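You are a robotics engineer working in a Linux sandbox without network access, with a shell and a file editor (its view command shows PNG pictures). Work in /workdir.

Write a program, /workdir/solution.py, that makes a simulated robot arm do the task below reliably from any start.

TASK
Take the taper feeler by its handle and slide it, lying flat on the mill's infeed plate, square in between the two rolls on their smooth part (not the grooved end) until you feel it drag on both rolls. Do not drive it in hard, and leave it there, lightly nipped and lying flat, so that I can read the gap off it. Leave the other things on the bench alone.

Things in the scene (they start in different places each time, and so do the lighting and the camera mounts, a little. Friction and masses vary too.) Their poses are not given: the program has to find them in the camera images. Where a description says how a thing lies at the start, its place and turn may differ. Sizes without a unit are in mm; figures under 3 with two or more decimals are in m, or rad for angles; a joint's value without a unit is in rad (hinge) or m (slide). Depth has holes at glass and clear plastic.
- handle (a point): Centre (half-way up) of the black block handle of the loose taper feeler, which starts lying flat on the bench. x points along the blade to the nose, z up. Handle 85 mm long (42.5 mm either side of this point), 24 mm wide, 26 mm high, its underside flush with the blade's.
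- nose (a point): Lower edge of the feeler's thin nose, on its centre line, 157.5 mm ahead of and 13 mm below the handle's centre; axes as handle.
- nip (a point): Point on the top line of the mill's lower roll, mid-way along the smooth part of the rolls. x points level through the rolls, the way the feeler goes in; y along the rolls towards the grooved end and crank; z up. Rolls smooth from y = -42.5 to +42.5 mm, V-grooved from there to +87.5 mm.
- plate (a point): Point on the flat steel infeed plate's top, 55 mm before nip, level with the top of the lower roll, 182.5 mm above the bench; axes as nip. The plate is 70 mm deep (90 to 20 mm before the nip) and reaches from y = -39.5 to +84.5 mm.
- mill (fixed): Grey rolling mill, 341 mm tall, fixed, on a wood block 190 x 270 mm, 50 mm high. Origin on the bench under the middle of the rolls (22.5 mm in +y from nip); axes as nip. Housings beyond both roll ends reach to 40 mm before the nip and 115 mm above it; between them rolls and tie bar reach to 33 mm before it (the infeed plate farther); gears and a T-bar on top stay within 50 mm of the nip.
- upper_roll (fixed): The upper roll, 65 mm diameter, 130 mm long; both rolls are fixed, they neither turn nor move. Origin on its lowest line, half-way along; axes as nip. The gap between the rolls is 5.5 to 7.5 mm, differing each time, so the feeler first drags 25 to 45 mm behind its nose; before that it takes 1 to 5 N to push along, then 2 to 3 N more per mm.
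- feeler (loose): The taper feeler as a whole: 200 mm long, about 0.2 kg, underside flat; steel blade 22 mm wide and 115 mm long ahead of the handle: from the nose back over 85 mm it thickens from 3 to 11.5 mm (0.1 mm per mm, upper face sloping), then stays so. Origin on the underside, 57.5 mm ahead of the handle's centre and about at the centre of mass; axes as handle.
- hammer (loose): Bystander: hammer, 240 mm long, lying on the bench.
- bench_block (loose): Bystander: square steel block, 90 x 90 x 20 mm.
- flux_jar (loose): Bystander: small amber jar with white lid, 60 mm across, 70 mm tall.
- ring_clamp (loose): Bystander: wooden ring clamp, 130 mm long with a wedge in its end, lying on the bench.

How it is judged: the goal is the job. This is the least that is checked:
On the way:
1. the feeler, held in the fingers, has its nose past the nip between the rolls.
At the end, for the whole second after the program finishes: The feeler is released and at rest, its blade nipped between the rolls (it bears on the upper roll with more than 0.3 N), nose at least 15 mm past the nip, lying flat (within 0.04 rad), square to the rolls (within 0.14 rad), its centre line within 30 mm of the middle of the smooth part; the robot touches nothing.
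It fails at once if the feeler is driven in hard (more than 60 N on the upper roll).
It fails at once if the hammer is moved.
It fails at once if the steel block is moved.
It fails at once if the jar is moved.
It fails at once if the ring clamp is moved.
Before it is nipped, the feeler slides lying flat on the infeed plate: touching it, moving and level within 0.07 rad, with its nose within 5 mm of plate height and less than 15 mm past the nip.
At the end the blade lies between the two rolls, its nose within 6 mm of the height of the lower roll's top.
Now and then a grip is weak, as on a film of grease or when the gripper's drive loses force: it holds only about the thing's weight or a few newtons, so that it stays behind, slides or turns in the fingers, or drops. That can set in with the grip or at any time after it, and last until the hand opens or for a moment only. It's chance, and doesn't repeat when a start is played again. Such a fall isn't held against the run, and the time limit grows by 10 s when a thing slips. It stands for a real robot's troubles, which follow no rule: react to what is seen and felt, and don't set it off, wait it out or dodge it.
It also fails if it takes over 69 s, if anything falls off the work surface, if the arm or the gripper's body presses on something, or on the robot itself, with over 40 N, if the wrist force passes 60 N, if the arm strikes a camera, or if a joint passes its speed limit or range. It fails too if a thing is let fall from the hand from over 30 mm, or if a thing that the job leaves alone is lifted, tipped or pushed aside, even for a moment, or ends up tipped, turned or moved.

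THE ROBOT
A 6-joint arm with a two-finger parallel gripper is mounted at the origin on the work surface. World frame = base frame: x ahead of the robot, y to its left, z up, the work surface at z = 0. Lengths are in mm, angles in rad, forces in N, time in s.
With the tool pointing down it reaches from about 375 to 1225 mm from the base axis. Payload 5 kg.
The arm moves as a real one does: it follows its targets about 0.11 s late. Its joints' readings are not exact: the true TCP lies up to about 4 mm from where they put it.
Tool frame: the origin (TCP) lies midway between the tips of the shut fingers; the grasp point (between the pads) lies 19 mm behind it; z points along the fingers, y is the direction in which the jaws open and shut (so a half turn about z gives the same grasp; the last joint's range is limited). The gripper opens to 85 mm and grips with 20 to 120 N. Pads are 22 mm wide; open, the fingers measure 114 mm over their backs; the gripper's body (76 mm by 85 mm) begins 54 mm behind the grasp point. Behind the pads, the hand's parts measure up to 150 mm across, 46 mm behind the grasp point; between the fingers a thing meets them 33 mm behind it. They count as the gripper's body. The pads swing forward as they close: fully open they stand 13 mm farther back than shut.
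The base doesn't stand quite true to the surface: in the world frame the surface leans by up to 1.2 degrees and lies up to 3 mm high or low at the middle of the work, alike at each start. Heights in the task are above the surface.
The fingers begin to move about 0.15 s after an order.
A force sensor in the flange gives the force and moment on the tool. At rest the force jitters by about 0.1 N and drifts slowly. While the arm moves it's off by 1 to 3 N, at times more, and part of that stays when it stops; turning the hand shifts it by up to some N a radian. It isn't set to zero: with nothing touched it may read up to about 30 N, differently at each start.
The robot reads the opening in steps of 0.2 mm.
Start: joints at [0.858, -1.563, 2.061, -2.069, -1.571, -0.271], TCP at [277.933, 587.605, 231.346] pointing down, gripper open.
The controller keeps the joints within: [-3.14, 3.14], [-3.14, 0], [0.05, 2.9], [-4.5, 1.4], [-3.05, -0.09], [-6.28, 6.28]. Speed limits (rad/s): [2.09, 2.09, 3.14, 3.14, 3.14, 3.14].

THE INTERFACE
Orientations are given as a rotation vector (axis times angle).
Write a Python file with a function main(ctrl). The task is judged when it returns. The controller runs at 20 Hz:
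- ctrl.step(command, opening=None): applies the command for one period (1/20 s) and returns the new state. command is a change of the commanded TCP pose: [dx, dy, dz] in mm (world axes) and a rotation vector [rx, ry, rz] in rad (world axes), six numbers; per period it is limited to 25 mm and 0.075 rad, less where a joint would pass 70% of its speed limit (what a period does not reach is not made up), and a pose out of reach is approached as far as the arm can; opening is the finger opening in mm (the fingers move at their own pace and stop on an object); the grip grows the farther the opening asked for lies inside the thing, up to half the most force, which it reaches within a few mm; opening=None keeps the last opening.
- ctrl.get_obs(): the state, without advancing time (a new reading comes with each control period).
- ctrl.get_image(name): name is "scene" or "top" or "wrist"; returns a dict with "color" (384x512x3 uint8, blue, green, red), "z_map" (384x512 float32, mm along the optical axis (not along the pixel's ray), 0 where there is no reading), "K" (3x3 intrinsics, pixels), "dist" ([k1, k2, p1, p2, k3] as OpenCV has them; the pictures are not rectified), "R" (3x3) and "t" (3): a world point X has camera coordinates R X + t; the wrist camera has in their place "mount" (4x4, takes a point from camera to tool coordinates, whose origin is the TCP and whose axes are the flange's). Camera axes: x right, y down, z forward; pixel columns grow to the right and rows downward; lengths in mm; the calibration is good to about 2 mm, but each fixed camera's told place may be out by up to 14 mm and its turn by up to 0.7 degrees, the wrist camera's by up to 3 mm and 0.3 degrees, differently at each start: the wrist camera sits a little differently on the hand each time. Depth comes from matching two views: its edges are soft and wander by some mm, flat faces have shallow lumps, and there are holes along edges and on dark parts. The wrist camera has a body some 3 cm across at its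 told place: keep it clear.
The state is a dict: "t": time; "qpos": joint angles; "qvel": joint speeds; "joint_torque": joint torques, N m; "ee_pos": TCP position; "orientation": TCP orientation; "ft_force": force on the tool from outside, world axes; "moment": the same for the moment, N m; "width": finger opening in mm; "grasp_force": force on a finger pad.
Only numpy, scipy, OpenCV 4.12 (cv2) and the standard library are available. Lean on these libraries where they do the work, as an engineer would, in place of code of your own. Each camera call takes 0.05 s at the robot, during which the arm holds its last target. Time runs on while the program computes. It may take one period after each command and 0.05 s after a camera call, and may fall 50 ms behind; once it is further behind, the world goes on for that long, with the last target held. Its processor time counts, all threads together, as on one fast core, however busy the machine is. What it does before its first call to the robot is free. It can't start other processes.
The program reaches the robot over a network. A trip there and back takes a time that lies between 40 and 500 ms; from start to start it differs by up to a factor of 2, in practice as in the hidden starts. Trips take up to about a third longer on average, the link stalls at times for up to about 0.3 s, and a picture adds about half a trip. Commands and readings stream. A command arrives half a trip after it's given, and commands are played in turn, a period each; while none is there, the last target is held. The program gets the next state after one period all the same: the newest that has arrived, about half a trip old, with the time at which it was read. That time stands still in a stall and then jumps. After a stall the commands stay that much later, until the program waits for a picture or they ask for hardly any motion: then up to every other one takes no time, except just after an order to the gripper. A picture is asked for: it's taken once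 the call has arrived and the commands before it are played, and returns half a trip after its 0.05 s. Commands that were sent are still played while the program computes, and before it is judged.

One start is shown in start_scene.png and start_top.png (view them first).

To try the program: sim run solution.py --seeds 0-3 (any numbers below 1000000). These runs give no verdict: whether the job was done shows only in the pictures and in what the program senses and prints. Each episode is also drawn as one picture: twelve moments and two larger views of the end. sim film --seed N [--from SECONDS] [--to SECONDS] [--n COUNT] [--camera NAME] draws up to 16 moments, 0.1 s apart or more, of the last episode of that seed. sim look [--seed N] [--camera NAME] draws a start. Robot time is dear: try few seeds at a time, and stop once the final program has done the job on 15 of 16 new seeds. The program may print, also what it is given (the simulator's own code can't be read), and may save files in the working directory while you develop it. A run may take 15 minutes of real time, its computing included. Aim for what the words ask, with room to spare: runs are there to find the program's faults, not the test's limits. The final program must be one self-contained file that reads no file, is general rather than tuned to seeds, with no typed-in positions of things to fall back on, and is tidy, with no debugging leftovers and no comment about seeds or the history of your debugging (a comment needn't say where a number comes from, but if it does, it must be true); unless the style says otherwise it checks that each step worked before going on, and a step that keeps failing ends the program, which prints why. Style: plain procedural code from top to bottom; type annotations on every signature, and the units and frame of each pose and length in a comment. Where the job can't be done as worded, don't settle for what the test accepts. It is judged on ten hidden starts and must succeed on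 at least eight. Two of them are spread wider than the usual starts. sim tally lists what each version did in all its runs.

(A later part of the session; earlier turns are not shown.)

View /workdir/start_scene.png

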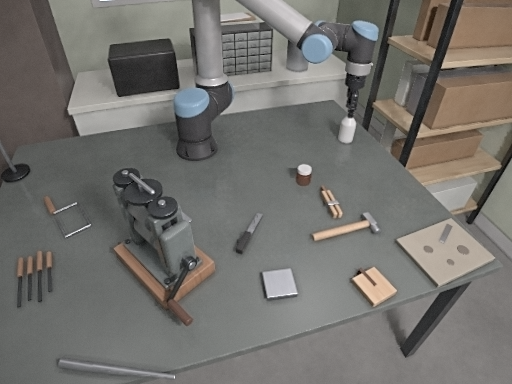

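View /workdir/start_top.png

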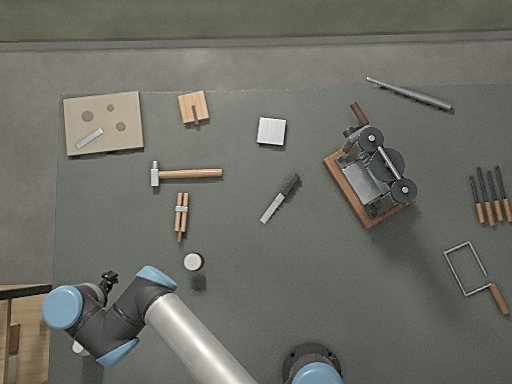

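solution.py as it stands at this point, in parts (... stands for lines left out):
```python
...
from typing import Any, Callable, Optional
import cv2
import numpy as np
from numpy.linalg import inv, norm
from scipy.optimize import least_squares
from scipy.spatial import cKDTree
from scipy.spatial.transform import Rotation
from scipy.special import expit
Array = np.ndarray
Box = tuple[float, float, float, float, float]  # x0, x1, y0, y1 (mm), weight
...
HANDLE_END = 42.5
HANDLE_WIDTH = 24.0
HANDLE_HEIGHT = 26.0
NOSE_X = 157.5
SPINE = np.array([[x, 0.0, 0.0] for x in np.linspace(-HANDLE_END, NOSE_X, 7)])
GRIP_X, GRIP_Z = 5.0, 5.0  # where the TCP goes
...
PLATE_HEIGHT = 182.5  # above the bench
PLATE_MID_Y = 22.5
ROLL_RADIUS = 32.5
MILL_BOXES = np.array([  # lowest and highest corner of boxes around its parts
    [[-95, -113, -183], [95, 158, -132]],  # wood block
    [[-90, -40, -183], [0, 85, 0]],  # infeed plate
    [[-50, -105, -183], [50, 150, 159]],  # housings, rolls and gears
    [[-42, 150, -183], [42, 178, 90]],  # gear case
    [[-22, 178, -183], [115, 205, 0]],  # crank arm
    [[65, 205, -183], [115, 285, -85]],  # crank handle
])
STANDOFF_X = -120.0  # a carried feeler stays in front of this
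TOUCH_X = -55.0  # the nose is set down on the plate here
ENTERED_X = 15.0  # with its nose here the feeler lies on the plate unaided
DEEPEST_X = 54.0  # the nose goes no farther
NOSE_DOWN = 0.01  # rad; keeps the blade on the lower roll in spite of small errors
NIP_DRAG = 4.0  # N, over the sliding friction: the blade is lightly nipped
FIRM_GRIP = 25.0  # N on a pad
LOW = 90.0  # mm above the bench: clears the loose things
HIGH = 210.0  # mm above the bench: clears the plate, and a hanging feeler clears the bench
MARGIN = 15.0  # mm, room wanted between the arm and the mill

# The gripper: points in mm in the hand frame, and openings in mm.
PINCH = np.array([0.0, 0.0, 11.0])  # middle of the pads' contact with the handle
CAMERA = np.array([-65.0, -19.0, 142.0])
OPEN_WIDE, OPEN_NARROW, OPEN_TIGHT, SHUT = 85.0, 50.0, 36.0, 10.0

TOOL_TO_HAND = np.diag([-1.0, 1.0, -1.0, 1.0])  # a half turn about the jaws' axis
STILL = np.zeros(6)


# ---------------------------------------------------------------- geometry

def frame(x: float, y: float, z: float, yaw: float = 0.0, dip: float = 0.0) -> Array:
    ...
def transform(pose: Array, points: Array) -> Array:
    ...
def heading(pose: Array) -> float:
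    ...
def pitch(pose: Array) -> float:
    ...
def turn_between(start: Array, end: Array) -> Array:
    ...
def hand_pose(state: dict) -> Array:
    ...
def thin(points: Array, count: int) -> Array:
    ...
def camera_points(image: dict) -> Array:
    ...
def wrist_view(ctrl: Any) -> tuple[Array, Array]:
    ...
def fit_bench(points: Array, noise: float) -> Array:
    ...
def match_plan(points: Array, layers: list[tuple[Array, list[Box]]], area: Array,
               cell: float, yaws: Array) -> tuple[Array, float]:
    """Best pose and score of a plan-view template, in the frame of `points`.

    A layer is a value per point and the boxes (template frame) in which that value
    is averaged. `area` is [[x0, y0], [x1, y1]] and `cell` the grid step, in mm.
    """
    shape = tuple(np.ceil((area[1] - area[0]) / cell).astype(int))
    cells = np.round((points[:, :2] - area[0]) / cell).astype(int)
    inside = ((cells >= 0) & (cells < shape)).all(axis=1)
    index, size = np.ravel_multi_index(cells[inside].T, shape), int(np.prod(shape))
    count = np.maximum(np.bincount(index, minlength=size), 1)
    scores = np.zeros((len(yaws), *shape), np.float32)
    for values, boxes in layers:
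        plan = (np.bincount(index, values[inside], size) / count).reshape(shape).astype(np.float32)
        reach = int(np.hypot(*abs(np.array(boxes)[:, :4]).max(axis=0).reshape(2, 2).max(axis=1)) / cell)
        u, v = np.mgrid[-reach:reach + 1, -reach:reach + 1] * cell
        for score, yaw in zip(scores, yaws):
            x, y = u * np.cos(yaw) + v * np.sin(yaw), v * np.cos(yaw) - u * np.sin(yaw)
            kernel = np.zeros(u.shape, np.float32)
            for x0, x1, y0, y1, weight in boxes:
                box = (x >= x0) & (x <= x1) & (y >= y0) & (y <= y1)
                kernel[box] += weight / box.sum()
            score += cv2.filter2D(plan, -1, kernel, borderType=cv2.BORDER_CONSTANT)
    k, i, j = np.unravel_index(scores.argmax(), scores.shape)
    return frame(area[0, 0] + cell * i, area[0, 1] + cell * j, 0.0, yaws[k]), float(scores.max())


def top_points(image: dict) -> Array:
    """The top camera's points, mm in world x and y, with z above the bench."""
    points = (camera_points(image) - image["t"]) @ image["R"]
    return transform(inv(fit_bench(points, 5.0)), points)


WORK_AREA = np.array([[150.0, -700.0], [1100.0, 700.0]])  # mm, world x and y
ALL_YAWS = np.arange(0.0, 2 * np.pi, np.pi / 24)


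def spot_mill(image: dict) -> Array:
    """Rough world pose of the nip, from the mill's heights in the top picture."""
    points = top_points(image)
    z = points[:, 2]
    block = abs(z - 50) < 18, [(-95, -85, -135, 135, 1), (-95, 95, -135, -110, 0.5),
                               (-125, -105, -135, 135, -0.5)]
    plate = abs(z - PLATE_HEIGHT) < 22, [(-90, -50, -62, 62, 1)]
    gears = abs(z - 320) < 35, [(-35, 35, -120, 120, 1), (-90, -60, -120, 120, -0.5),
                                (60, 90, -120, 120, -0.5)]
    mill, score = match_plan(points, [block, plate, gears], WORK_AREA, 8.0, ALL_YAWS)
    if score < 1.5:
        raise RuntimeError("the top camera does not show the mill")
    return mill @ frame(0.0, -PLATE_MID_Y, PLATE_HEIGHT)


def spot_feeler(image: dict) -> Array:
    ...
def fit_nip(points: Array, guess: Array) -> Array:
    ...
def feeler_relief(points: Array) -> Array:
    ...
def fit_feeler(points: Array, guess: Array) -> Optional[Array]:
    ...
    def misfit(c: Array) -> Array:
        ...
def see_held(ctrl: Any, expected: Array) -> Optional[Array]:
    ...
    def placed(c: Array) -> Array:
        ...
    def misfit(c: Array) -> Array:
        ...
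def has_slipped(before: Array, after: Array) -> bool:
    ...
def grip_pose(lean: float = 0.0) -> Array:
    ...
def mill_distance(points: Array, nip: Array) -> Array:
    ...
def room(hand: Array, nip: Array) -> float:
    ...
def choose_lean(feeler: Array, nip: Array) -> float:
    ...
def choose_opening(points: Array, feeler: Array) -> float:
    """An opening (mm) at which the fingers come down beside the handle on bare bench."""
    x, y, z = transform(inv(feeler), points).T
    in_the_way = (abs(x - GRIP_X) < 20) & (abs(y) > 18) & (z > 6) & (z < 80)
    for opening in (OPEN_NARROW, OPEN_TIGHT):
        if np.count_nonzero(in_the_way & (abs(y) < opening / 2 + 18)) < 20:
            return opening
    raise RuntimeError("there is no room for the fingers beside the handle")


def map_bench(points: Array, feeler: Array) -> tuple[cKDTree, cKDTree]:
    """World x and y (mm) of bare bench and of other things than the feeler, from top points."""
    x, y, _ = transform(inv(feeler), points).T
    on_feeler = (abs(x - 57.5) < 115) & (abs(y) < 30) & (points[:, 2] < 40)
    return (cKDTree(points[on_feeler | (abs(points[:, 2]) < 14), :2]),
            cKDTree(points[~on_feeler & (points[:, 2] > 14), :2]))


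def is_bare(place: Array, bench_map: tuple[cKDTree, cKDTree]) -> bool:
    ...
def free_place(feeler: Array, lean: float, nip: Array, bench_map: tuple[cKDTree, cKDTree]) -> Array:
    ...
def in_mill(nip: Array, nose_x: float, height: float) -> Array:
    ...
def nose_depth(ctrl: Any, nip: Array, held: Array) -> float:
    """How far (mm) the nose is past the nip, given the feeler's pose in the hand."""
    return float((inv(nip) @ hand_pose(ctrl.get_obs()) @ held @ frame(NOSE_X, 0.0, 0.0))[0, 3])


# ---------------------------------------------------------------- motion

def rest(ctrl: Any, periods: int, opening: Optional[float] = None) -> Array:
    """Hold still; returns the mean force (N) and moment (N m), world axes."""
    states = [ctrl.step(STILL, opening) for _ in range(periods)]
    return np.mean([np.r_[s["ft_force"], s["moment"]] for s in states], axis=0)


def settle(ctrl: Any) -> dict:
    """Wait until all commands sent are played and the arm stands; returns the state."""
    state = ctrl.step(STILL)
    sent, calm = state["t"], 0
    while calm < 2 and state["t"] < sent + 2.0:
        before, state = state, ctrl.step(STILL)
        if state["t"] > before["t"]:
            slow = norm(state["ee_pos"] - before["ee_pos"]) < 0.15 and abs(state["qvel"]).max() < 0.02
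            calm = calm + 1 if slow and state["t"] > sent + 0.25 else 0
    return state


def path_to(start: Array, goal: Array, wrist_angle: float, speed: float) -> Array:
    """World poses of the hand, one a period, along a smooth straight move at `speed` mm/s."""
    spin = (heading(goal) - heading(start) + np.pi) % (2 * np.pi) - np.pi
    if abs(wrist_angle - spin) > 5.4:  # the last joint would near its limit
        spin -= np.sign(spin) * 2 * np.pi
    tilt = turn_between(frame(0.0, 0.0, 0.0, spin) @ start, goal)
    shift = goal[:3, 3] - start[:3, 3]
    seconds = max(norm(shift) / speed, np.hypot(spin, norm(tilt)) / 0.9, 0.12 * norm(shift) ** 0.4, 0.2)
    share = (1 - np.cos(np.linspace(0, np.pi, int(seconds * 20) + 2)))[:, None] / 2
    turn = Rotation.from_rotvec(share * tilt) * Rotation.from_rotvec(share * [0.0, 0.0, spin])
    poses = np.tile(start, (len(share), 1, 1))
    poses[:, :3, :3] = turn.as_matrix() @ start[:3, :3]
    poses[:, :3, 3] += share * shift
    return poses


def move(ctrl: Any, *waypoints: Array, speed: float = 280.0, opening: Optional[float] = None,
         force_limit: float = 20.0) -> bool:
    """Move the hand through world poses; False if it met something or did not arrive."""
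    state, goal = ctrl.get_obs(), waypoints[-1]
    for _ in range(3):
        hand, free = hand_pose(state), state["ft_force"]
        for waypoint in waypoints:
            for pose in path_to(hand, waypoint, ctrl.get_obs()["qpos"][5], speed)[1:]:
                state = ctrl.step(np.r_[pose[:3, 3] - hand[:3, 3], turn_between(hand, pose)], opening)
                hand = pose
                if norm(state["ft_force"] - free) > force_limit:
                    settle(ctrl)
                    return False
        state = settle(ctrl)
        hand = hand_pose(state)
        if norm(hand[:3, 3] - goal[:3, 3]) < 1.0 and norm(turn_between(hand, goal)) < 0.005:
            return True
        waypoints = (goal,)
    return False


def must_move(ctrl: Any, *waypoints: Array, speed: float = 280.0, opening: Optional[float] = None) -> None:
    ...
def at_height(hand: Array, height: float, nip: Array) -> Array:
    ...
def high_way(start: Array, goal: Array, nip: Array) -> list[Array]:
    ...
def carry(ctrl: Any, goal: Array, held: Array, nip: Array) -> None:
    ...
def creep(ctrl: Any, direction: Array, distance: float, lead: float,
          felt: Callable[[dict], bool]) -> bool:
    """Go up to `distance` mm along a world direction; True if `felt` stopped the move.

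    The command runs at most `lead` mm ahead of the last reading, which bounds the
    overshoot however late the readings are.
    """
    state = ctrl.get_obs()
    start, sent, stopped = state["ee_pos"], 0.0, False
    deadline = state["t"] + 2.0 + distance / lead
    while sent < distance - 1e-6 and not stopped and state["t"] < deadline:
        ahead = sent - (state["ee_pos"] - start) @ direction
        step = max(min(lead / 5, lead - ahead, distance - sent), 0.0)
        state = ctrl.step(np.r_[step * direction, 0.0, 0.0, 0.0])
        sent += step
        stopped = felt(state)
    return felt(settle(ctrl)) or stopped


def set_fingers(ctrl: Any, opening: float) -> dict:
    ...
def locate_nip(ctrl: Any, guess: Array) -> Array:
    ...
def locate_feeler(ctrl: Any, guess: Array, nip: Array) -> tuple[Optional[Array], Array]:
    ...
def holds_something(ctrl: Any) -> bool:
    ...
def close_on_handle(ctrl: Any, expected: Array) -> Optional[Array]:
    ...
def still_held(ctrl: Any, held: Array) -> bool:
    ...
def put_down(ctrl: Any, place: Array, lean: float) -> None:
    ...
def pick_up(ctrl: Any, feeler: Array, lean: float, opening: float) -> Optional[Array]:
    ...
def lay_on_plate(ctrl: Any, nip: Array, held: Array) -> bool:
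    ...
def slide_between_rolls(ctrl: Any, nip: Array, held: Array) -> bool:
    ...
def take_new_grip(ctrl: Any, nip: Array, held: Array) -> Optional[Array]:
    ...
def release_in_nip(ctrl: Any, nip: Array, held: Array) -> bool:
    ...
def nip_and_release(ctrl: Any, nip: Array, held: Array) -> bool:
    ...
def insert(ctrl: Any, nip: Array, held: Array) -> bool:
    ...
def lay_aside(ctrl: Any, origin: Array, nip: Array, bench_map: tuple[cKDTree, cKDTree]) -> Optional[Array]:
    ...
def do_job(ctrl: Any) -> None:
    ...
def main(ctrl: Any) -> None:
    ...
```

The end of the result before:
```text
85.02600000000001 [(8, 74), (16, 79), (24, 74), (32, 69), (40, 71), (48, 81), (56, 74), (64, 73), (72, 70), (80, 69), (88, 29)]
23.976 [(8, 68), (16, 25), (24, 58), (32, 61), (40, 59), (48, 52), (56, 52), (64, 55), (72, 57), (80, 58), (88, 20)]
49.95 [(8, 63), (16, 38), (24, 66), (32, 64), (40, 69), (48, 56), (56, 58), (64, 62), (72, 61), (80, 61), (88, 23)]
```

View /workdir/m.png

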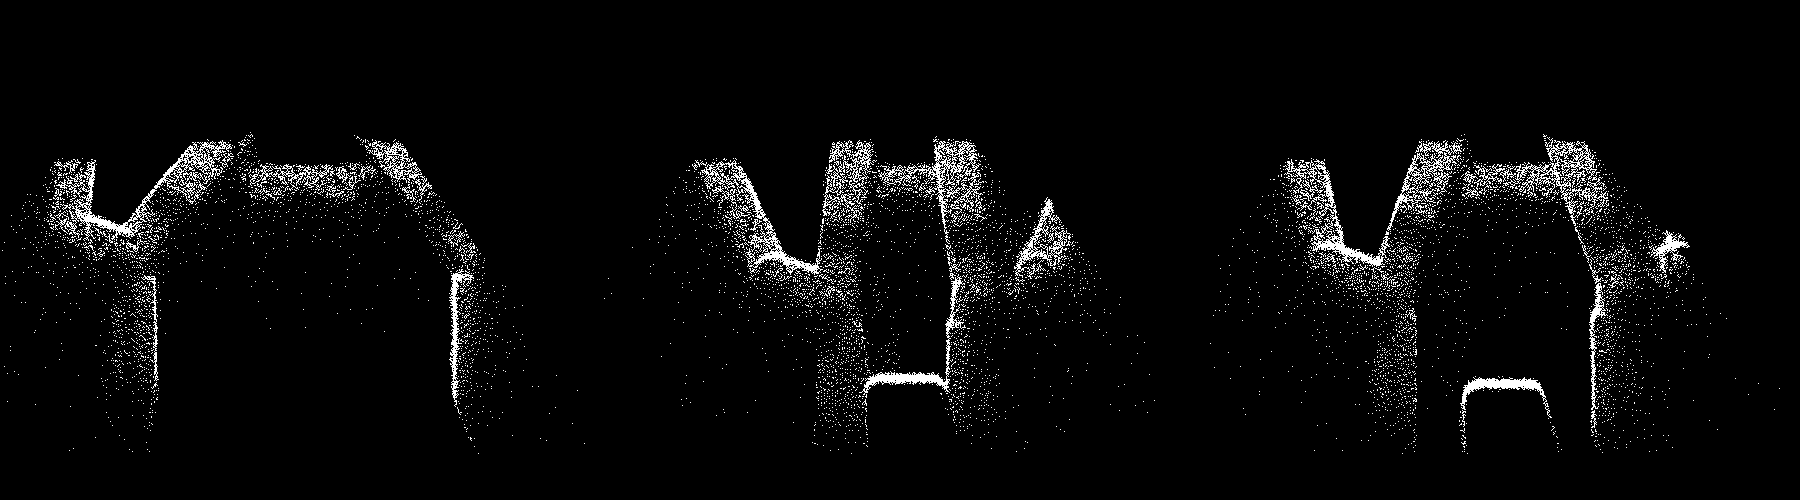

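```bash
cd /workdir; python3 - <<'E'
s=open('solution.py').read()
def between(a,b,new):
    global s
    i=s.index(a);j=s.index(b,i);s=s[:i]+new+s[j:]
def rep(a,b):
    global s
    assert a in s,a
    s=s.replace(a,b)
between("    in_the_way =","def map_bench",'''    beside = (abs(x - GRIP_X) < 20) & (abs(y) > 18) & (z > 6) & (z < 80)
    bulge = np.where(z > 45, 34.0, 18.0)  # mm by which knuckles and fingers stand out from the pads
    for opening in (OPEN_NARROW, OPEN_TIGHT):
        if np.count_nonzero(beside & (abs(y) < opening / 2 + bulge)) < 20:
            return opening
    raise RuntimeError("there is no room for the fingers beside the handle")


''')
between("def settle","def path_to",'''def settle(ctrl: Any, target: Optional[Array] = None) -> dict:
    """Wait until the arm stands, and return its state.

    Unless the TCP is at `target` (mm, world), the arm must stand long enough to rule
    out commands that a stall of the link has held up.
    """
    state = ctrl.step(STILL)
    deadline, calm = state["t"] + 3.0, 0
    while state["t"] < deadline:
        before, state = state, ctrl.step(STILL)
        if state["t"] > before["t"]:
            slow = norm(state["ee_pos"] - before["ee_pos"]) < 0.15 and abs(state["qvel"]).max() < 0.02
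            calm = calm + 1 if slow else 0
        arrived = target is not None and norm(state["ee_pos"] - target) < 0.5
        if calm >= (2 if arrived else 12):
            break
    return state


''')
rep("        state = settle(ctrl)\n        hand","        state = settle(ctrl, goal[:3, 3])\n        hand")
rep("felt(settle(ctrl))","felt(settle(ctrl, start + sent * direction))")
rep('''def rest(ctrl: Any, periods: int, opening: Optional[float] = None)''','def rest(ctrl: Any, periods: int)')
rep("[ctrl.step(STILL, opening) for _","[ctrl.step(STILL) for _")
between('WORK_AREA = np','def spot_mill','')
rep("TOOL_TO_HAND = np","WORK_AREA = np.array([[150.0, -700.0], [1100.0, 700.0]])  # mm, world x and y: where to search\nALL_YAWS = np.arange(0.0, 2 * np.pi, np.pi / 24)\nTOOL_TO_HAND = np")
rep("""        reach = int(np.hypot(*abs(np.array(boxes)[:, :4]).max(axis=0).reshape(2, 2).max(axis=1)) / cell)
""","""        sizes = abs(np.array(boxes))
        reach = int(np.hypot(sizes[:, :2].max(), sizes[:, 2:4].max()) / cell)
""")
open('solution.py','w').write(s)
E
python3 -m pyflakes solution.py; awk 'length>110' solution.py; cat solution.py
```

```text
"""Slide the taper feeler between the rolls of the mill and leave it lightly nipped.

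Units: mm, rad, N, N m, s. A pose is a 4x4 matrix that takes points from the named
frame to the world (robot base) frame, unless a comment says otherwise. Frames:
  bench   on the bench surface, z along its normal
  nip     on top of the lower roll, mid-way along the smooth part; x in, z up
  feeler  on the underside, below the handle's centre; x to the nose, z up
  hand    at the TCP; z back along the fingers, x away from the wrist camera
"""
from typing import Any, Callable, Optional

import cv2
import numpy as np
from numpy.linalg import inv, norm
from scipy.optimize import least_squares
from scipy.spatial import cKDTree
from scipy.spatial.transform import Rotation
from scipy.special import expit

Array = np.ndarray
Box = tuple[float, float, float, float, float]  # x0, x1, y0, y1 (mm), weight

# The feeler, mm in the feeler frame.
HANDLE_END = 42.5
HANDLE_WIDTH = 24.0
HANDLE_HEIGHT = 26.0
NOSE_X = 157.5
SPINE = np.array([[x, 0.0, 0.0] for x in np.linspace(-HANDLE_END, NOSE_X, 7)])
GRIP_X, GRIP_Z = 5.0, 5.0  # where the TCP goes

# The mill, mm in the nip frame.
PLATE_HEIGHT = 182.5  # above the bench
PLATE_MID_Y = 22.5
ROLL_RADIUS = 32.5
MILL_BOXES = np.array([  # lowest and highest corner of boxes around its parts
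    [[-95, -113, -183], [95, 158, -132]],  # wood block
    [[-90, -40, -183], [0, 85, 0]],  # infeed plate
    [[-50, -105, -183], [50, 150, 159]],  # housings, rolls and gears
    [[-42, 150, -183], [42, 178, 90]],  # gear case
    [[-22, 178, -183], [115, 205, 0]],  # crank arm
    [[65, 205, -183], [115, 285, -85]],  # crank handle
])
STANDOFF_X = -120.0  # a carried feeler stays in front of this
TOUCH_X = -55.0  # the nose is set down on the plate here
ENTERED_X = 15.0  # with its nose here the feeler lies on the plate unaided
DEEPEST_X = 54.0  # the nose goes no farther

NOSE_DOWN = 0.01  # rad; keeps the blade on the lower roll in spite of small errors
NIP_DRAG = 4.0  # N, over the sliding friction: the blade is lightly nipped
FIRM_GRIP = 25.0  # N on a pad
LOW = 90.0  # mm above the bench: clears the loose things
HIGH = 210.0  # mm above the bench: clears the plate, and a hanging feeler clears the bench
MARGIN = 15.0  # mm, room wanted between the arm and the mill

# The gripper: points in mm in the hand frame, and openings in mm.
PINCH = np.array([0.0, 0.0, 11.0])  # middle of the pads' contact with the handle
CAMERA = np.array([-65.0, -19.0, 142.0])
OPEN_WIDE, OPEN_NARROW, OPEN_TIGHT, SHUT = 85.0, 50.0, 36.0, 10.0

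WORK_AREA = np.array([[150.0, -700.0], [1100.0, 700.0]])  # mm, world x and y: where to search
ALL_YAWS = np.arange(0.0, 2 * np.pi, np.pi / 24)
TOOL_TO_HAND = np.diag([-1.0, 1.0, -1.0, 1.0])  # a half turn about the jaws' axis
STILL = np.zeros(6)


# ---------------------------------------------------------------- geometry

def frame(x: float, y: float, z: float, yaw: float = 0.0, dip: float = 0.0) -> Array:
    """Pose at x, y, z (mm, parent frame), turned by yaw, then nose down by dip (rad)."""
    pose = np.eye(4)
    pose[:3, :3] = Rotation.from_euler("ZY", [yaw, dip]).as_matrix()
    pose[:3, 3] = x, y, z
    return pose


def transform(pose: Array, points: Array) -> Array:
    """Points (mm) in the pose's frame, expressed in its parent frame."""
    return points @ pose[:3, :3].T + pose[:3, 3]


def heading(pose: Array) -> float:
    """Direction (rad) of the pose's x axis about its parent's z axis."""
    return float(np.arctan2(pose[1, 0], pose[0, 0]))


def pitch(pose: Array) -> float:
    """Angle (rad) by which the pose's x axis points down in its parent frame."""
    return float(np.arctan2(-pose[2, 0], pose[2, 2]))


def turn_between(start: Array, end: Array) -> Array:
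    """Rotation vector (rad, world axes) that turns one pose into the other."""
    return Rotation.from_matrix(end[:3, :3] @ start[:3, :3].T).as_rotvec()


def hand_pose(state: dict) -> Array:
    """World pose of the hand frame in a robot state."""
    tool = frame(*state["ee_pos"])
    tool[:3, :3] = Rotation.from_rotvec(state["orientation"]).as_matrix()
    return tool @ TOOL_TO_HAND


def thin(points: Array, count: int) -> Array:
    """An even sample of about `count` points."""
    return points[::max(1, len(points) // count)]


# ---------------------------------------------------------------- perception

def camera_points(image: dict) -> Array:
    """Points (mm, camera frame) of all pixels that have a depth, in row order."""
    rows, cols = np.nonzero(image["z_map"])
    pixels = np.column_stack([cols, rows]).astype(np.float32)[:, None]
    rays = cv2.undistortPoints(pixels, image["K"], image["dist"])[:, 0]
    return np.column_stack([rays, np.ones(len(rays))]) * image["z_map"][rows, cols, None]


def wrist_view(ctrl: Any) -> tuple[Array, Array]:
    """The wrist camera's points (mm, hand frame) and the hand's world pose."""
    image = ctrl.get_image("wrist")
    hand = hand_pose(ctrl.step(STILL))
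    return transform(TOOL_TO_HAND @ image["mount"], camera_points(image)), hand


def fit_bench(points: Array, noise: float) -> Array:
    """World pose of the bench from world points whose depth noise is `noise` mm."""
    low = thin(points[abs(points[:, 2]) < 45.0], 3000)
    if len(low) < 500:
        raise RuntimeError("the bench is not in view")
    slope_x, slope_y, height = least_squares(
        lambda c: low[:, :2] @ c[:2] + c[2] - low[:, 2],
        [0.0, 0.0, np.median(low[:, 2])], loss="cauchy", f_scale=noise).x
    bench = frame(0.0, 0.0, height)
    bench[:3, :3] = Rotation.from_rotvec([slope_y, -slope_x, 0.0]).as_matrix()
    return bench


def match_plan(points: Array, layers: list[tuple[Array, list[Box]]], area: Array,
               cell: float, yaws: Array) -> tuple[Array, float]:
    """Best pose and score of a plan-view template, in the frame of `points`.

    A layer is a value per point and the boxes (template frame) in which that value
    is averaged. `area` is [[x0, y0], [x1, y1]] and `cell` the grid step, in mm.
    """
    shape = tuple(np.ceil((area[1] - area[0]) / cell).astype(int))
    cells = np.round((points[:, :2] - area[0]) / cell).astype(int)
    inside = ((cells >= 0) & (cells < shape)).all(axis=1)
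    index, size = np.ravel_multi_index(cells[inside].T, shape), int(np.prod(shape))
    count = np.maximum(np.bincount(index, minlength=size), 1)
    scores = np.zeros((len(yaws), *shape), np.float32)
    for values, boxes in layers:
        plan = (np.bincount(index, values[inside], size) / count).reshape(shape).astype(np.float32)
        sizes = abs(np.array(boxes))
        reach = int(np.hypot(sizes[:, :2].max(), sizes[:, 2:4].max()) / cell)
        u, v = np.mgrid[-reach:reach + 1, -reach:reach + 1] * cell
        for score, yaw in zip(scores, yaws):
            x, y = u * np.cos(yaw) + v * np.sin(yaw), v * np.cos(yaw) - u * np.sin(yaw)
            kernel = np.zeros(u.shape, np.float32)
            for x0, x1, y0, y1, weight in boxes:
                box = (x >= x0) & (x <= x1) & (y >= y0) & (y <= y1)
                kernel[box] += weight / box.sum()
            score += cv2.filter2D(plan, -1, kernel, borderType=cv2.BORDER_CONSTANT)
    k, i, j = np.unravel_index(scores.argmax(), scores.shape)
    return frame(area[0, 0] + cell * i, area[0, 1] + cell * j, 0.0, yaws[k]), float(scores.max())


def top_points(image: dict) -> Array:
    """The top camera's points, mm in world x and y, with z above the bench."""
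    points = (camera_points(image) - image["t"]) @ image["R"]
    return transform(inv(fit_bench(points, 5.0)), points)


def spot_mill(image: dict) -> Array:
    """Rough world pose of the nip, from the mill's heights in the top picture."""
    points = top_points(image)
    z = points[:, 2]
    block = abs(z - 50) < 18, [(-95, -85, -135, 135, 1), (-95, 95, -135, -110, 0.5),
                               (-125, -105, -135, 135, -0.5)]
    plate = abs(z - PLATE_HEIGHT) < 22, [(-90, -50, -62, 62, 1)]
    gears = abs(z - 320) < 35, [(-35, 35, -120, 120, 1), (-90, -60, -120, 120, -0.5),
                                (60, 90, -120, 120, -0.5)]
    mill, score = match_plan(points, [block, plate, gears], WORK_AREA, 8.0, ALL_YAWS)
    if score < 1.5:
        raise RuntimeError("the top camera does not show the mill")
    return mill @ frame(0.0, -PLATE_MID_Y, PLATE_HEIGHT)


def spot_feeler(image: dict) -> Array:
    """Rough world pose of the feeler: a dark raised bar with a bright one ahead."""
    points = top_points(image)
    colour = image["color"]
    contrast = np.log((colour + 5.0) / (cv2.medianBlur(colour, 31) + 5.0))[image["z_map"] > 0]
    blue, green, red = contrast.T
    light, tint = contrast.mean(axis=1), (blue + red) / 2 - green
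    grey = (abs(red - blue) < 0.2) & (points[:, 2] < 42)
    dark = np.clip(-light / 0.3, 0, 1) * grey, [
        (-40, 40, -10, 10, 1), (-40, 40, 18, 30, -0.4), (-40, 40, -30, -18, -0.4)]
    steel = np.clip(light / 0.25 + tint / 0.1, 0, 1) * grey, [
        (46, 155, -9, 9, 1), (46, 155, 16, 28, -0.5), (46, 155, -28, -16, -0.5)]
    raised = np.clip(points[:, 2] / 15, -1, 2), [
        (-40, 40, -10, 10, 0.6), (-40, 40, 25, 40, -0.3), (-40, 40, -40, -25, -0.3)]
    return match_plan(points, [dark, steel, raised], WORK_AREA, 4.0, ALL_YAWS)[0]


def fit_nip(points: Array, guess: Array) -> Array:
    """World pose of the nip from world points of the plate and the upper roll."""
    nip = fit_bench(points, 1.0) @ frame(*guess[:2, 3], PLATE_HEIGHT, heading(guess))
    local = transform(inv(nip), points)
    local = local[abs(local[:, 2]) < 6.0]
    plate = np.ones(len(local)), [(-90, -50, -39.5, 84.5, 1), (-110, -92, -39.5, 84.5, -0.5),
                                  (-90, -50, -60, -42, -0.3), (-90, -50, 87, 105, -0.3)]
    shift, score = match_plan(local, [plate], np.array([[-160.0, -130.0], [70.0, 180.0]]),
                              3.0, np.arange(-0.24, 0.25, 0.03))
    if score < 0.6:
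        raise RuntimeError("the wrist camera does not show the infeed plate")
    nip = nip @ shift

    x, y, z = (local := transform(inv(nip), points)).T
    flat = local[(abs(x + 60) < 20) & (abs(y - PLATE_MID_Y) < 50) & (abs(z) < 6)]
    roll = local[(abs(x + 20) < 25) & (abs(y) < 35) & (abs(z - 42) < 20)]
    front = local[(abs(x + 70) < 12) & (abs(y - PLATE_MID_Y) < 80) & (abs(z) < 6)]
    if min(len(flat), len(roll)) < 200:
        raise RuntimeError("the wrist camera does not show the rolls")
    roll = thin(roll, 1500)
    fit = least_squares(
        lambda c: np.hypot(roll[:, 0] + c[1] * roll[:, 1] - c[0], roll[:, 2] - c[2]) - ROLL_RADIUS,
        [0.0, 0.0, 39.0], loss="soft_l1", f_scale=0.5)
    if np.median(abs(fit.fun)) > 1.5:
        raise RuntimeError("what the wrist camera shows is not the upper roll")
    side = np.percentile(front[:, 1], [2, 98]).mean() - PLATE_MID_Y
    return nip @ frame(fit.x[0], side, np.median(flat[:, 2]), fit.x[1])


def feeler_relief(points: Array) -> Array:
    """Height (mm) of the feeler, with soft edges, under points in the feeler frame."""
    x, y = points[:, 0], points[:, 1]
    blade = np.minimum(3.0 + 0.1 * (NOSE_X - x), 11.5) * expit((NOSE_X - x) / 1.2)
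    profile = blade + (HANDLE_HEIGHT - blade) * expit((HANDLE_END - x) / 1.2)
    return profile * expit((x + HANDLE_END) / 1.2) * expit((HANDLE_WIDTH / 2 - abs(y)) / 1.2)


def fit_feeler(points: Array, guess: Array) -> Optional[Array]:
    """World pose of the feeler lying flat near the guess, from world points."""
    feeler = fit_bench(points, 1.0) @ frame(*guess[:2, 3], 0.0, heading(guess))
    local = transform(inv(feeler), points)
    local = local[local[:, 2] < 40.0]
    z = local[:, 2]
    top = abs(z - HANDLE_HEIGHT) < 6, [(-42, 42, -11, 11, 1)]
    blade = abs(z - 9) < 5, [(46, 130, -10, 10, 1)]
    bare = abs(z) < 3, [(-42, 130, 17, 25, 0.5), (-42, 130, -25, -17, 0.5)]
    shift, _ = match_plan(local, [top, blade, bare], np.array([[-110.0, -100.0], [200.0, 100.0]]),
                          3.0, np.arange(-0.3, 0.31, 0.05))
    feeler = feeler @ shift
    local = transform(inv(shift), local)
    near = thin(local[(abs(local[:, 0] - 57.5) < 112) & (abs(local[:, 1]) < 22)], 3000)
    if len(near) < 500:
        return None

    def misfit(c: Array) -> Array:
        return feeler_relief(transform(inv(frame(c[0], c[1], 0.0, c[2])), near)) - near[:, 2]

    fit = least_squares(misfit, np.zeros(3), loss="soft_l1", x_scale=[1.0, 1.0, 0.01])
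    shift = frame(fit.x[0], fit.x[1], 0.0, fit.x[2])
    x, y, _ = transform(inv(shift), near).T
    for start, end in ((-36.0, 0.0), (0.0, 36.0), (50.0, 80.0), (80.0, 110.0)):
        errors = abs(fit.fun[(x > start) & (x < end) & (abs(y) < 7)])
        if len(errors) < 30 or np.median(errors) > 2.0:
            return None
    return feeler @ shift


def see_held(ctrl: Any, expected: Array) -> Optional[Array]:
    """Pose of the feeler in the hand frame, or None if it is not between the fingers.

    The pads leave it free to slide and turn in their plane only, so the handle's
    outline is fitted in that plane, starting from its `expected` pose.
    """
    points = wrist_view(ctrl)[0]
    x, _, z = (points - CAMERA).T
    local = transform(inv(expected), points[(abs(points[:, 1]) < 6) & (x < -0.62 * z)])  # short of the palm
    local = local[(abs(local[:, 0]) < 90) & (local[:, 2] > 8)]
    if len(local) < 300:
        return None
    # The handle is the largest connected piece of the side view.
    i, k = ((local[:, ::2] + [90.0, 0.0]) / 2.0).astype(int).T
    side_view = np.zeros((i.max() + 1, k.max() + 1), np.uint8)
    side_view[i, k] = 1
    pieces = cv2.connectedComponents(side_view)[1][i, k]
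    local = local[pieces == np.bincount(pieces).argmax()]
    if len(local) < 300:
        return None
    local = thin(local, 600)

    def placed(c: Array) -> Array:
        return frame(c[0], 0.0, c[1] + HANDLE_HEIGHT / 2, 0.0, c[2]) @ frame(0.0, 0.0, -HANDLE_HEIGHT / 2)

    def misfit(c: Array) -> Array:
        x, _, z = transform(inv(placed(c)), local).T
        beyond = np.array([-HANDLE_END - x, abs(z - HANDLE_HEIGHT / 2) - HANDLE_HEIGHT / 2])
        return norm(np.maximum(beyond, 0.0), axis=0) + np.minimum(beyond.max(axis=0), 0.0)

    for dip in (0.0, 0.4, 0.8, 1.2, 1.5, 1.8):
        # Start with the rear end just ahead of the rearmost points, so that they pull on it.
        x, _, z = transform(inv(placed([0.0, 0.0, dip])), local).T
        along, up = np.percentile(x, 1) + HANDLE_END + 2.0, np.percentile(z, 95) - HANDLE_HEIGHT
        start = [*transform(frame(0.0, 0.0, 0.0, 0.0, dip), np.array([along, 0.0, up]))[::2], dip]
        fit = least_squares(misfit, start, loss="cauchy", x_scale=[1.0, 1.0, 0.02], max_nfev=40)
        held = expected @ placed(fit.x)
        x, _, z = transform(inv(held), PINCH)
        if np.percentile(abs(fit.fun), 75) < 1.5 and abs(x) < HANDLE_END + 10.0 and -3.0 < z < 40.0:
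            return held
    return None


def has_slipped(before: Array, after: Array) -> bool:
< truncated lines 316-450 >
...state, goal = ctrl.get_obs(), waypoints[-1]
    for _ in range(3):
        hand, free = hand_pose(state), state["ft_force"]
        for waypoint in waypoints:
            for pose in path_to(hand, waypoint, ctrl.get_obs()["qpos"][5], speed)[1:]:
                state = ctrl.step(np.r_[pose[:3, 3] - hand[:3, 3], turn_between(hand, pose)], opening)
                hand = pose
                if norm(state["ft_force"] - free) > force_limit:
                    settle(ctrl)
                    return False
        state = settle(ctrl, goal[:3, 3])
        hand = hand_pose(state)
        if norm(hand[:3, 3] - goal[:3, 3]) < 1.0 and norm(turn_between(hand, goal)) < 0.005:
            return True
        waypoints = (goal,)
    return False


def must_move(ctrl: Any, *waypoints: Array, speed: float = 280.0, opening: Optional[float] = None) -> None:
    """Move the hand through world poses over a way that has to be free."""
    if not move(ctrl, *waypoints, speed=speed, opening=opening):
        raise RuntimeError("the arm met something on its way or cannot reach")


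def at_height(hand: Array, height: float, nip: Array) -> Array:
    """The hand's world pose moved up or down until it holds the feeler `height` mm above the bench."""
    rise = height + GRIP_Z - PLATE_HEIGHT - (inv(nip) @ hand)[2, 3]
    return frame(*(rise * nip[:3, 2])) @ hand


def high_way(start: Array, goal: Array, nip: Array) -> list[Array]:
    """World poses of the hand that lead high up and round the front of the mill to above the goal."""
    ends = [at_height(hand, HIGH, nip) for hand in (start, goal)]
    detours = []
    for end in ends:
        x, y, _ = (inv(nip) @ end)[:3, 3]
        back = x - (STANDOFF_X - NOSE_X)
        if back > 40.0 and abs(y - PLATE_MID_Y) > 150.0:
            detours.append(frame(*(-back * nip[:3, 0])) @ end)
    return [ends[0], *detours, ends[1]]


def carry(ctrl: Any, goal: Array, held: Array, nip: Array) -> None:
    """Carry the feeler to above a world pose of the hand, low down if the mill allows."""
    state = ctrl.get_obs()
    way = [at_height(hand, LOW, nip) for hand in (hand_pose(state), goal)]
    if any(room(hand, nip) < MARGIN or mill_distance(transform(hand @ held, SPINE), nip).min() < MARGIN
           for hand in path_to(*way, state["qpos"][5], 280.0)[::2]):
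        way = high_way(hand_pose(state), goal, nip)
    must_move(ctrl, *way)


def creep(ctrl: Any, direction: Array, distance: float, lead: float,
          felt: Callable[[dict], bool]) -> bool:
    """Go up to `distance` mm along a world direction; True if `felt` stopped the move.

    The command runs at most `lead` mm ahead of the last reading, which bounds the
    overshoot however late the readings are.
    """
    state = ctrl.get_obs()
    start, sent, stopped = state["ee_pos"], 0.0, False
    deadline = state["t"] + 2.0 + distance / lead
    while sent < distance - 1e-6 and not stopped and state["t"] < deadline:
        ahead = sent - (state["ee_pos"] - start) @ direction
        step = max(min(lead / 5, lead - ahead, distance - sent), 0.0)
        state = ctrl.step(np.r_[step * direction, 0.0, 0.0, 0.0])
        sent += step
        stopped = felt(state)
    return felt(settle(ctrl, start + sent * direction)) or stopped


def set_fingers(ctrl: Any, opening: float) -> dict:
    """Order an opening (mm) and wait until the fingers have stopped; returns the state."""
    states = [ctrl.step(STILL, opening)]
    while states[-1]["t"] < states[0]["t"] + 2.0 and abs(states[-1]["width"] - opening) > 0.5:
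        states.append(ctrl.step(STILL))
        earlier = [s["width"] for s in states if s["t"] < states[-1]["t"] - 0.12]
        moved = abs(states[-1]["width"] - states[0]["width"]) > 1.0
        if moved and earlier and abs(states[-1]["width"] - earlier[-1]) < 0.3:
            break
    return states[-1]


# ---------------------------------------------------------------- steps of the job

def locate_nip(ctrl: Any, guess: Array) -> Array:
    """Look into the mill with the wrist camera; returns the nip's world pose."""
    must_move(ctrl, guess @ frame(-140.0, 0.0, 100.0, 0.0, -0.6))
    points, hand = wrist_view(ctrl)
    return fit_nip(transform(hand, points), guess)


def locate_feeler(ctrl: Any, guess: Array, nip: Array) -> tuple[Optional[Array], Array]:
    """Look down on the feeler; returns its world pose, if found, and the world points seen."""
    view = guess @ grip_pose(choose_lean(guess, nip)) @ frame(5.0, 0.0, HIGH)
    must_move(ctrl, view, opening=OPEN_WIDE)
    points, hand = wrist_view(ctrl)
    points = transform(hand, points)
    return fit_feeler(points, guess), points


def holds_something(ctrl: Any) -> bool:
    """Whether the fingers, ordered shut, are kept apart."""
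    return ctrl.get_obs()["width"] > SHUT + 5.0


def close_on_handle(ctrl: Any, expected: Array) -> Optional[Array]:
    """Grip; returns the feeler's pose in the hand, or None if the grip is not sound."""
    state = set_fingers(ctrl, SHUT)
    if abs(state["width"] - HANDLE_WIDTH) > 3.5:
        return None
    held = see_held(ctrl, expected)
    return held if ctrl.get_obs()["grasp_force"] > FIRM_GRIP else None


def still_held(ctrl: Any, held: Array) -> bool:
    """Whether the feeler still has the given pose in the hand."""
    seen = see_held(ctrl, held)
    return seen is not None and not has_slipped(held, seen)


def put_down(ctrl: Any, place: Array, lean: float) -> None:
    """Lay the feeler flat at a world pose below the hand, however it hangs, and let go."""
    grip = grip_pose(lean)
    held = see_held(ctrl, inv(grip))
    hang = np.pi / 2 if held is None else pitch(grip @ held)
    pinch = transform(grip if held is None else inv(held), PINCH)  # mm, feeler frame
    height = transform(inv(place) @ hand_pose(ctrl.get_obs()), PINCH)[2]
    hang = min(hang, np.arcsin(min(height / (NOSE_X - pinch[0]), 1.0)))
    # The nose lands first, and the hand swings back and down about it.
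    way = []
    for dip in [*np.arange(hang, 0.2, -0.3), 0.0]:
        swung = frame(NOSE_X, 0.0, 4.0, 0.0, dip) @ frame(-NOSE_X, 0.0, 0.0)
        x, _, z = transform(swung, pinch) - transform(grip, PINCH)
        trail = 30.0 if way and dip > 0.7 else 0.0  # a steep feeler wedges unless it is dragged
        way.append(place @ frame(x - trail, 0.0, max(z, 4.0)) @ grip)
    if not move(ctrl, *way, speed=160.0, force_limit=30.0):
        raise RuntimeError("the feeler jams while being laid down")
    up, free = place[:3, 2], rest(ctrl, 3)[:3]
    creep(ctrl, -up, 4.5, 1.0, lambda s: (s["ft_force"] - free) @ up > 4.0)
    set_fingers(ctrl, OPEN_TIGHT)


def pick_up(ctrl: Any, feeler: Array, lean: float, opening: float) -> Optional[Array]:
    """Lift the feeler and return its pose in the hand; if the grip fails, leave it lying."""
    grip = feeler @ grip_pose(lean)
    must_move(ctrl, grip @ frame(0.0, 0.0, 40.0), opening=opening)
    must_move(ctrl, grip, speed=60.0)
    held = close_on_handle(ctrl, inv(grip_pose(lean)))
    if held is not None:
        must_move(ctrl, frame(0.0, 0.0, 22.0) @ grip, speed=60.0)
        if still_held(ctrl, held) and ctrl.get_obs()["grasp_force"] > FIRM_GRIP:
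            if lean != 0.0:
                must_move(ctrl, grip @ frame(0.0, 0.0, LOW / np.cos(lean)))
            return held
        if holds_something(ctrl):
            put_down(ctrl, feeler, lean)
    set_fingers(ctrl, OPEN_TIGHT)
    return None


def lay_on_plate(ctrl: Any, nip: Array, held: Array) -> bool:
    """Bring the blade over the plate and lower it until it is felt or turns in the fingers."""
    way = in_mill(nip, STANDOFF_X, 15.0) @ inv(held), in_mill(nip, TOUCH_X, 4.0) @ inv(held)
    if not move(ctrl, *way, force_limit=12.0) or not holds_something(ctrl):
        return False
    if not still_held(ctrl, held):
        return True
    free = rest(ctrl, 4)[3:]
    touched = creep(ctrl, -nip[:3, 2], 9.0, 0.9, lambda s: (free - s["moment"]) @ nip[:3, 1] > 0.08)
    return touched or not still_held(ctrl, held)


def slide_between_rolls(ctrl: Any, nip: Array, held: Array) -> bool:
    """Slide the nose along the plate and past the nip; False if the feeler is lost or askew."""
    firm, forward = held, nip[:3, 0]
    for _ in range(4):
        seen = see_held(ctrl, held)
        if seen is None or abs(pitch(inv(firm) @ seen)) > 0.25:
            return False
        depth = nose_depth(ctrl, nip, seen)
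        if depth > ENTERED_X - 3.0:
            return True
        if has_slipped(held, seen):
            held = seen
            if not move(ctrl, in_mill(nip, depth, 0.0) @ inv(held), speed=15.0, force_limit=8.0):
                return False
        free = rest(ctrl, 2)[:3]
        creep(ctrl, forward, ENTERED_X - depth, 5.0, lambda s: norm(s["ft_force"] - free) > 6.0)
    return False


def take_new_grip(ctrl: Any, nip: Array, held: Array) -> Optional[Array]:
    """Let go of the feeler on the plate and grip it afresh; returns its pose in the hand."""
    for _ in range(3):
        set_fingers(ctrl, OPEN_NARROW)
        lying = see_held(ctrl, held)
        if lying is None:
            return None
        feeler = in_mill(nip, nose_depth(ctrl, nip, lying), 0.0)
        must_move(ctrl, feeler @ grip_pose(), speed=40.0)
        held = inv(grip_pose())
        seen = close_on_handle(ctrl, held)
        if seen is not None:
            return seen
    raise RuntimeError("the fingers do not get a firm grip on the handle")


def release_in_nip(ctrl: Any, nip: Array, held: Array) -> bool:
    """Let go; True if the feeler stays where it was, lying flat."""
    depth = nose_depth(ctrl, nip, held)
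    set_fingers(ctrl, OPEN_NARROW)
    left = see_held(ctrl, held)
    return (left is not None and nose_depth(ctrl, nip, left) > depth - 2.0
            and abs(pitch(inv(nip) @ hand_pose(ctrl.get_obs()) @ left)) < 0.03)


def nip_and_release(ctrl: Any, nip: Array, held: Array) -> bool:
    """Push until the blade drags on both rolls and let go; False if it fell from the plate."""
    forward, across, _ = in_mill(nip, 0.0, 0.0)[:3, :3].T
    sliding = load = rest(ctrl, 4)
    for _ in range(14):
        drag = (sliding - load)[:3] @ forward
        seen = see_held(ctrl, held)
        if seen is None:
            return False
        depth = nose_depth(ctrl, nip, seen)
        nipped = drag > NIP_DRAG
        if nipped and depth < ENTERED_X + 3.0:
            raise RuntimeError("the feeler is blocked before it is deep enough to be nipped")
        if nipped and release_in_nip(ctrl, nip, seen):
            print(f"Left nipped {depth:.0f} mm behind the nose, after {drag:.1f} N of drag.")
            return True
        if nipped or has_slipped(held, seen):
            print("The feeler has shifted: taking a new grip on the plate.")
            held = take_new_grip(ctrl, nip, seen)
            if held is None:
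                return False
        elif depth > DEEPEST_X - 1.0:
            raise RuntimeError("the feeler is in as far as it may go and does not drag")
        else:
            # The moment at the flange shows the first drag sooner than the noisier force does.
            stroke = 0.7 if drag > NIP_DRAG / 2 else min(16.0, DEEPEST_X - depth)
            creep(ctrl, forward, stroke, 1.4, lambda s: (s["moment"] - load[3:]) @ across > 0.4)
        load = rest(ctrl, 4)
    raise RuntimeError("the feeler does not stay nipped")


def insert(ctrl: Any, nip: Array, held: Array) -> bool:
    """Take the lifted feeler into the mill and leave it; if it slips too much, stay in front."""
    carry(ctrl, in_mill(nip, STANDOFF_X, 0.0) @ inv(held), held, nip)
    if not still_held(ctrl, held):
        return False
    done = (lay_on_plate(ctrl, nip, held) and slide_between_rolls(ctrl, nip, held)
            and nip_and_release(ctrl, nip, held))
    hand = hand_pose(ctrl.get_obs())
    if done:
        must_move(ctrl, hand @ frame(-40.0, 0.0, 60.0))
    else:
        back = (inv(nip) @ hand)[0, 3] - (STANDOFF_X - NOSE_X + GRIP_X)
        must_move(ctrl, frame(*(2.0 * nip[:3, 2] - back * nip[:3, 0])) @ hand, speed=120.0)
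    return done


def lay_aside(ctrl: Any, origin: Array, nip: Array, bench_map: tuple[cKDTree, cKDTree]) -> Optional[Array]:
    """Lay the slipped feeler down in front of the mill, or else back at its `origin`.

    Returns its world pose on the bench, or None if it has dropped.
    """
    place = nip @ frame(STANDOFF_X - NOSE_X, 0.0, -PLATE_HEIGHT)
    if holds_something(ctrl) and not is_bare(place, bench_map):
        place = origin
        must_move(ctrl, *high_way(hand_pose(ctrl.get_obs()), place @ grip_pose(), nip))
    if not holds_something(ctrl):
        return None
    put_down(ctrl, place, 0.0)
    return place


def do_job(ctrl: Any) -> None:
    """Find the mill and the feeler, and keep at it until the feeler is nipped."""
    parked = hand_pose(ctrl.get_obs())  # leaves the top camera's view free
    top = ctrl.get_image("top")
    rough_nip = spot_mill(top)
    nip = locate_nip(ctrl, rough_nip)
    top_error = frame(*(nip - rough_nip)[:2, 3], 0.0)  # corrects what the top camera sees
    guess = top_error @ spot_feeler(top)
    bench_map = map_bench(transform(top_error, top_points(top)), guess)

    for _ in range(6):
        feeler, points = (None, None) if guess is None else locate_feeler(ctrl, guess, nip)
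        if feeler is None:
            print("Looking for the feeler from above.")
            must_move(ctrl, at_height(hand_pose(ctrl.get_obs()), HIGH, nip), parked, opening=OPEN_WIDE)
            guess = top_error @ spot_feeler(ctrl.get_image("top"))
            feeler, points = locate_feeler(ctrl, guess, nip)
        if feeler is None:
            raise RuntimeError("the feeler is not to be found lying flat and the right way up")

        lean = choose_lean(feeler, nip)
        if room(feeler @ grip_pose(lean), nip) < MARGIN / 3:
            raise RuntimeError("the arm cannot reach the handle without touching the mill")
        held = pick_up(ctrl, feeler, lean, choose_opening(points, feeler))
        if held is None:
            print("The grip did not hold: gripping again.")
            guess = feeler
        elif lean != 0.0:
            print("The handle is too near the mill for an upright grip: moving the feeler first.")
            guess = free_place(feeler, lean, nip, bench_map)
            carry(ctrl, guess @ grip_pose(lean), held, nip)
            put_down(ctrl, guess, lean)
        elif insert(ctrl, nip, held):
            return
        else:
            print("The feeler has slipped on the way: starting again from the bench.")
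            guess = lay_aside(ctrl, feeler, nip, bench_map)
        if guess is not None:
            must_move(ctrl, frame(0.0, 0.0, 40.0) @ hand_pose(ctrl.get_obs()))
    raise RuntimeError("the feeler keeps slipping")


def main(ctrl: Any) -> None:
    """Do the job, or print why it was given up."""
    try:
        do_job(ctrl)
    except RuntimeError as reason:
        print(f"Stopped: {reason}.")
```

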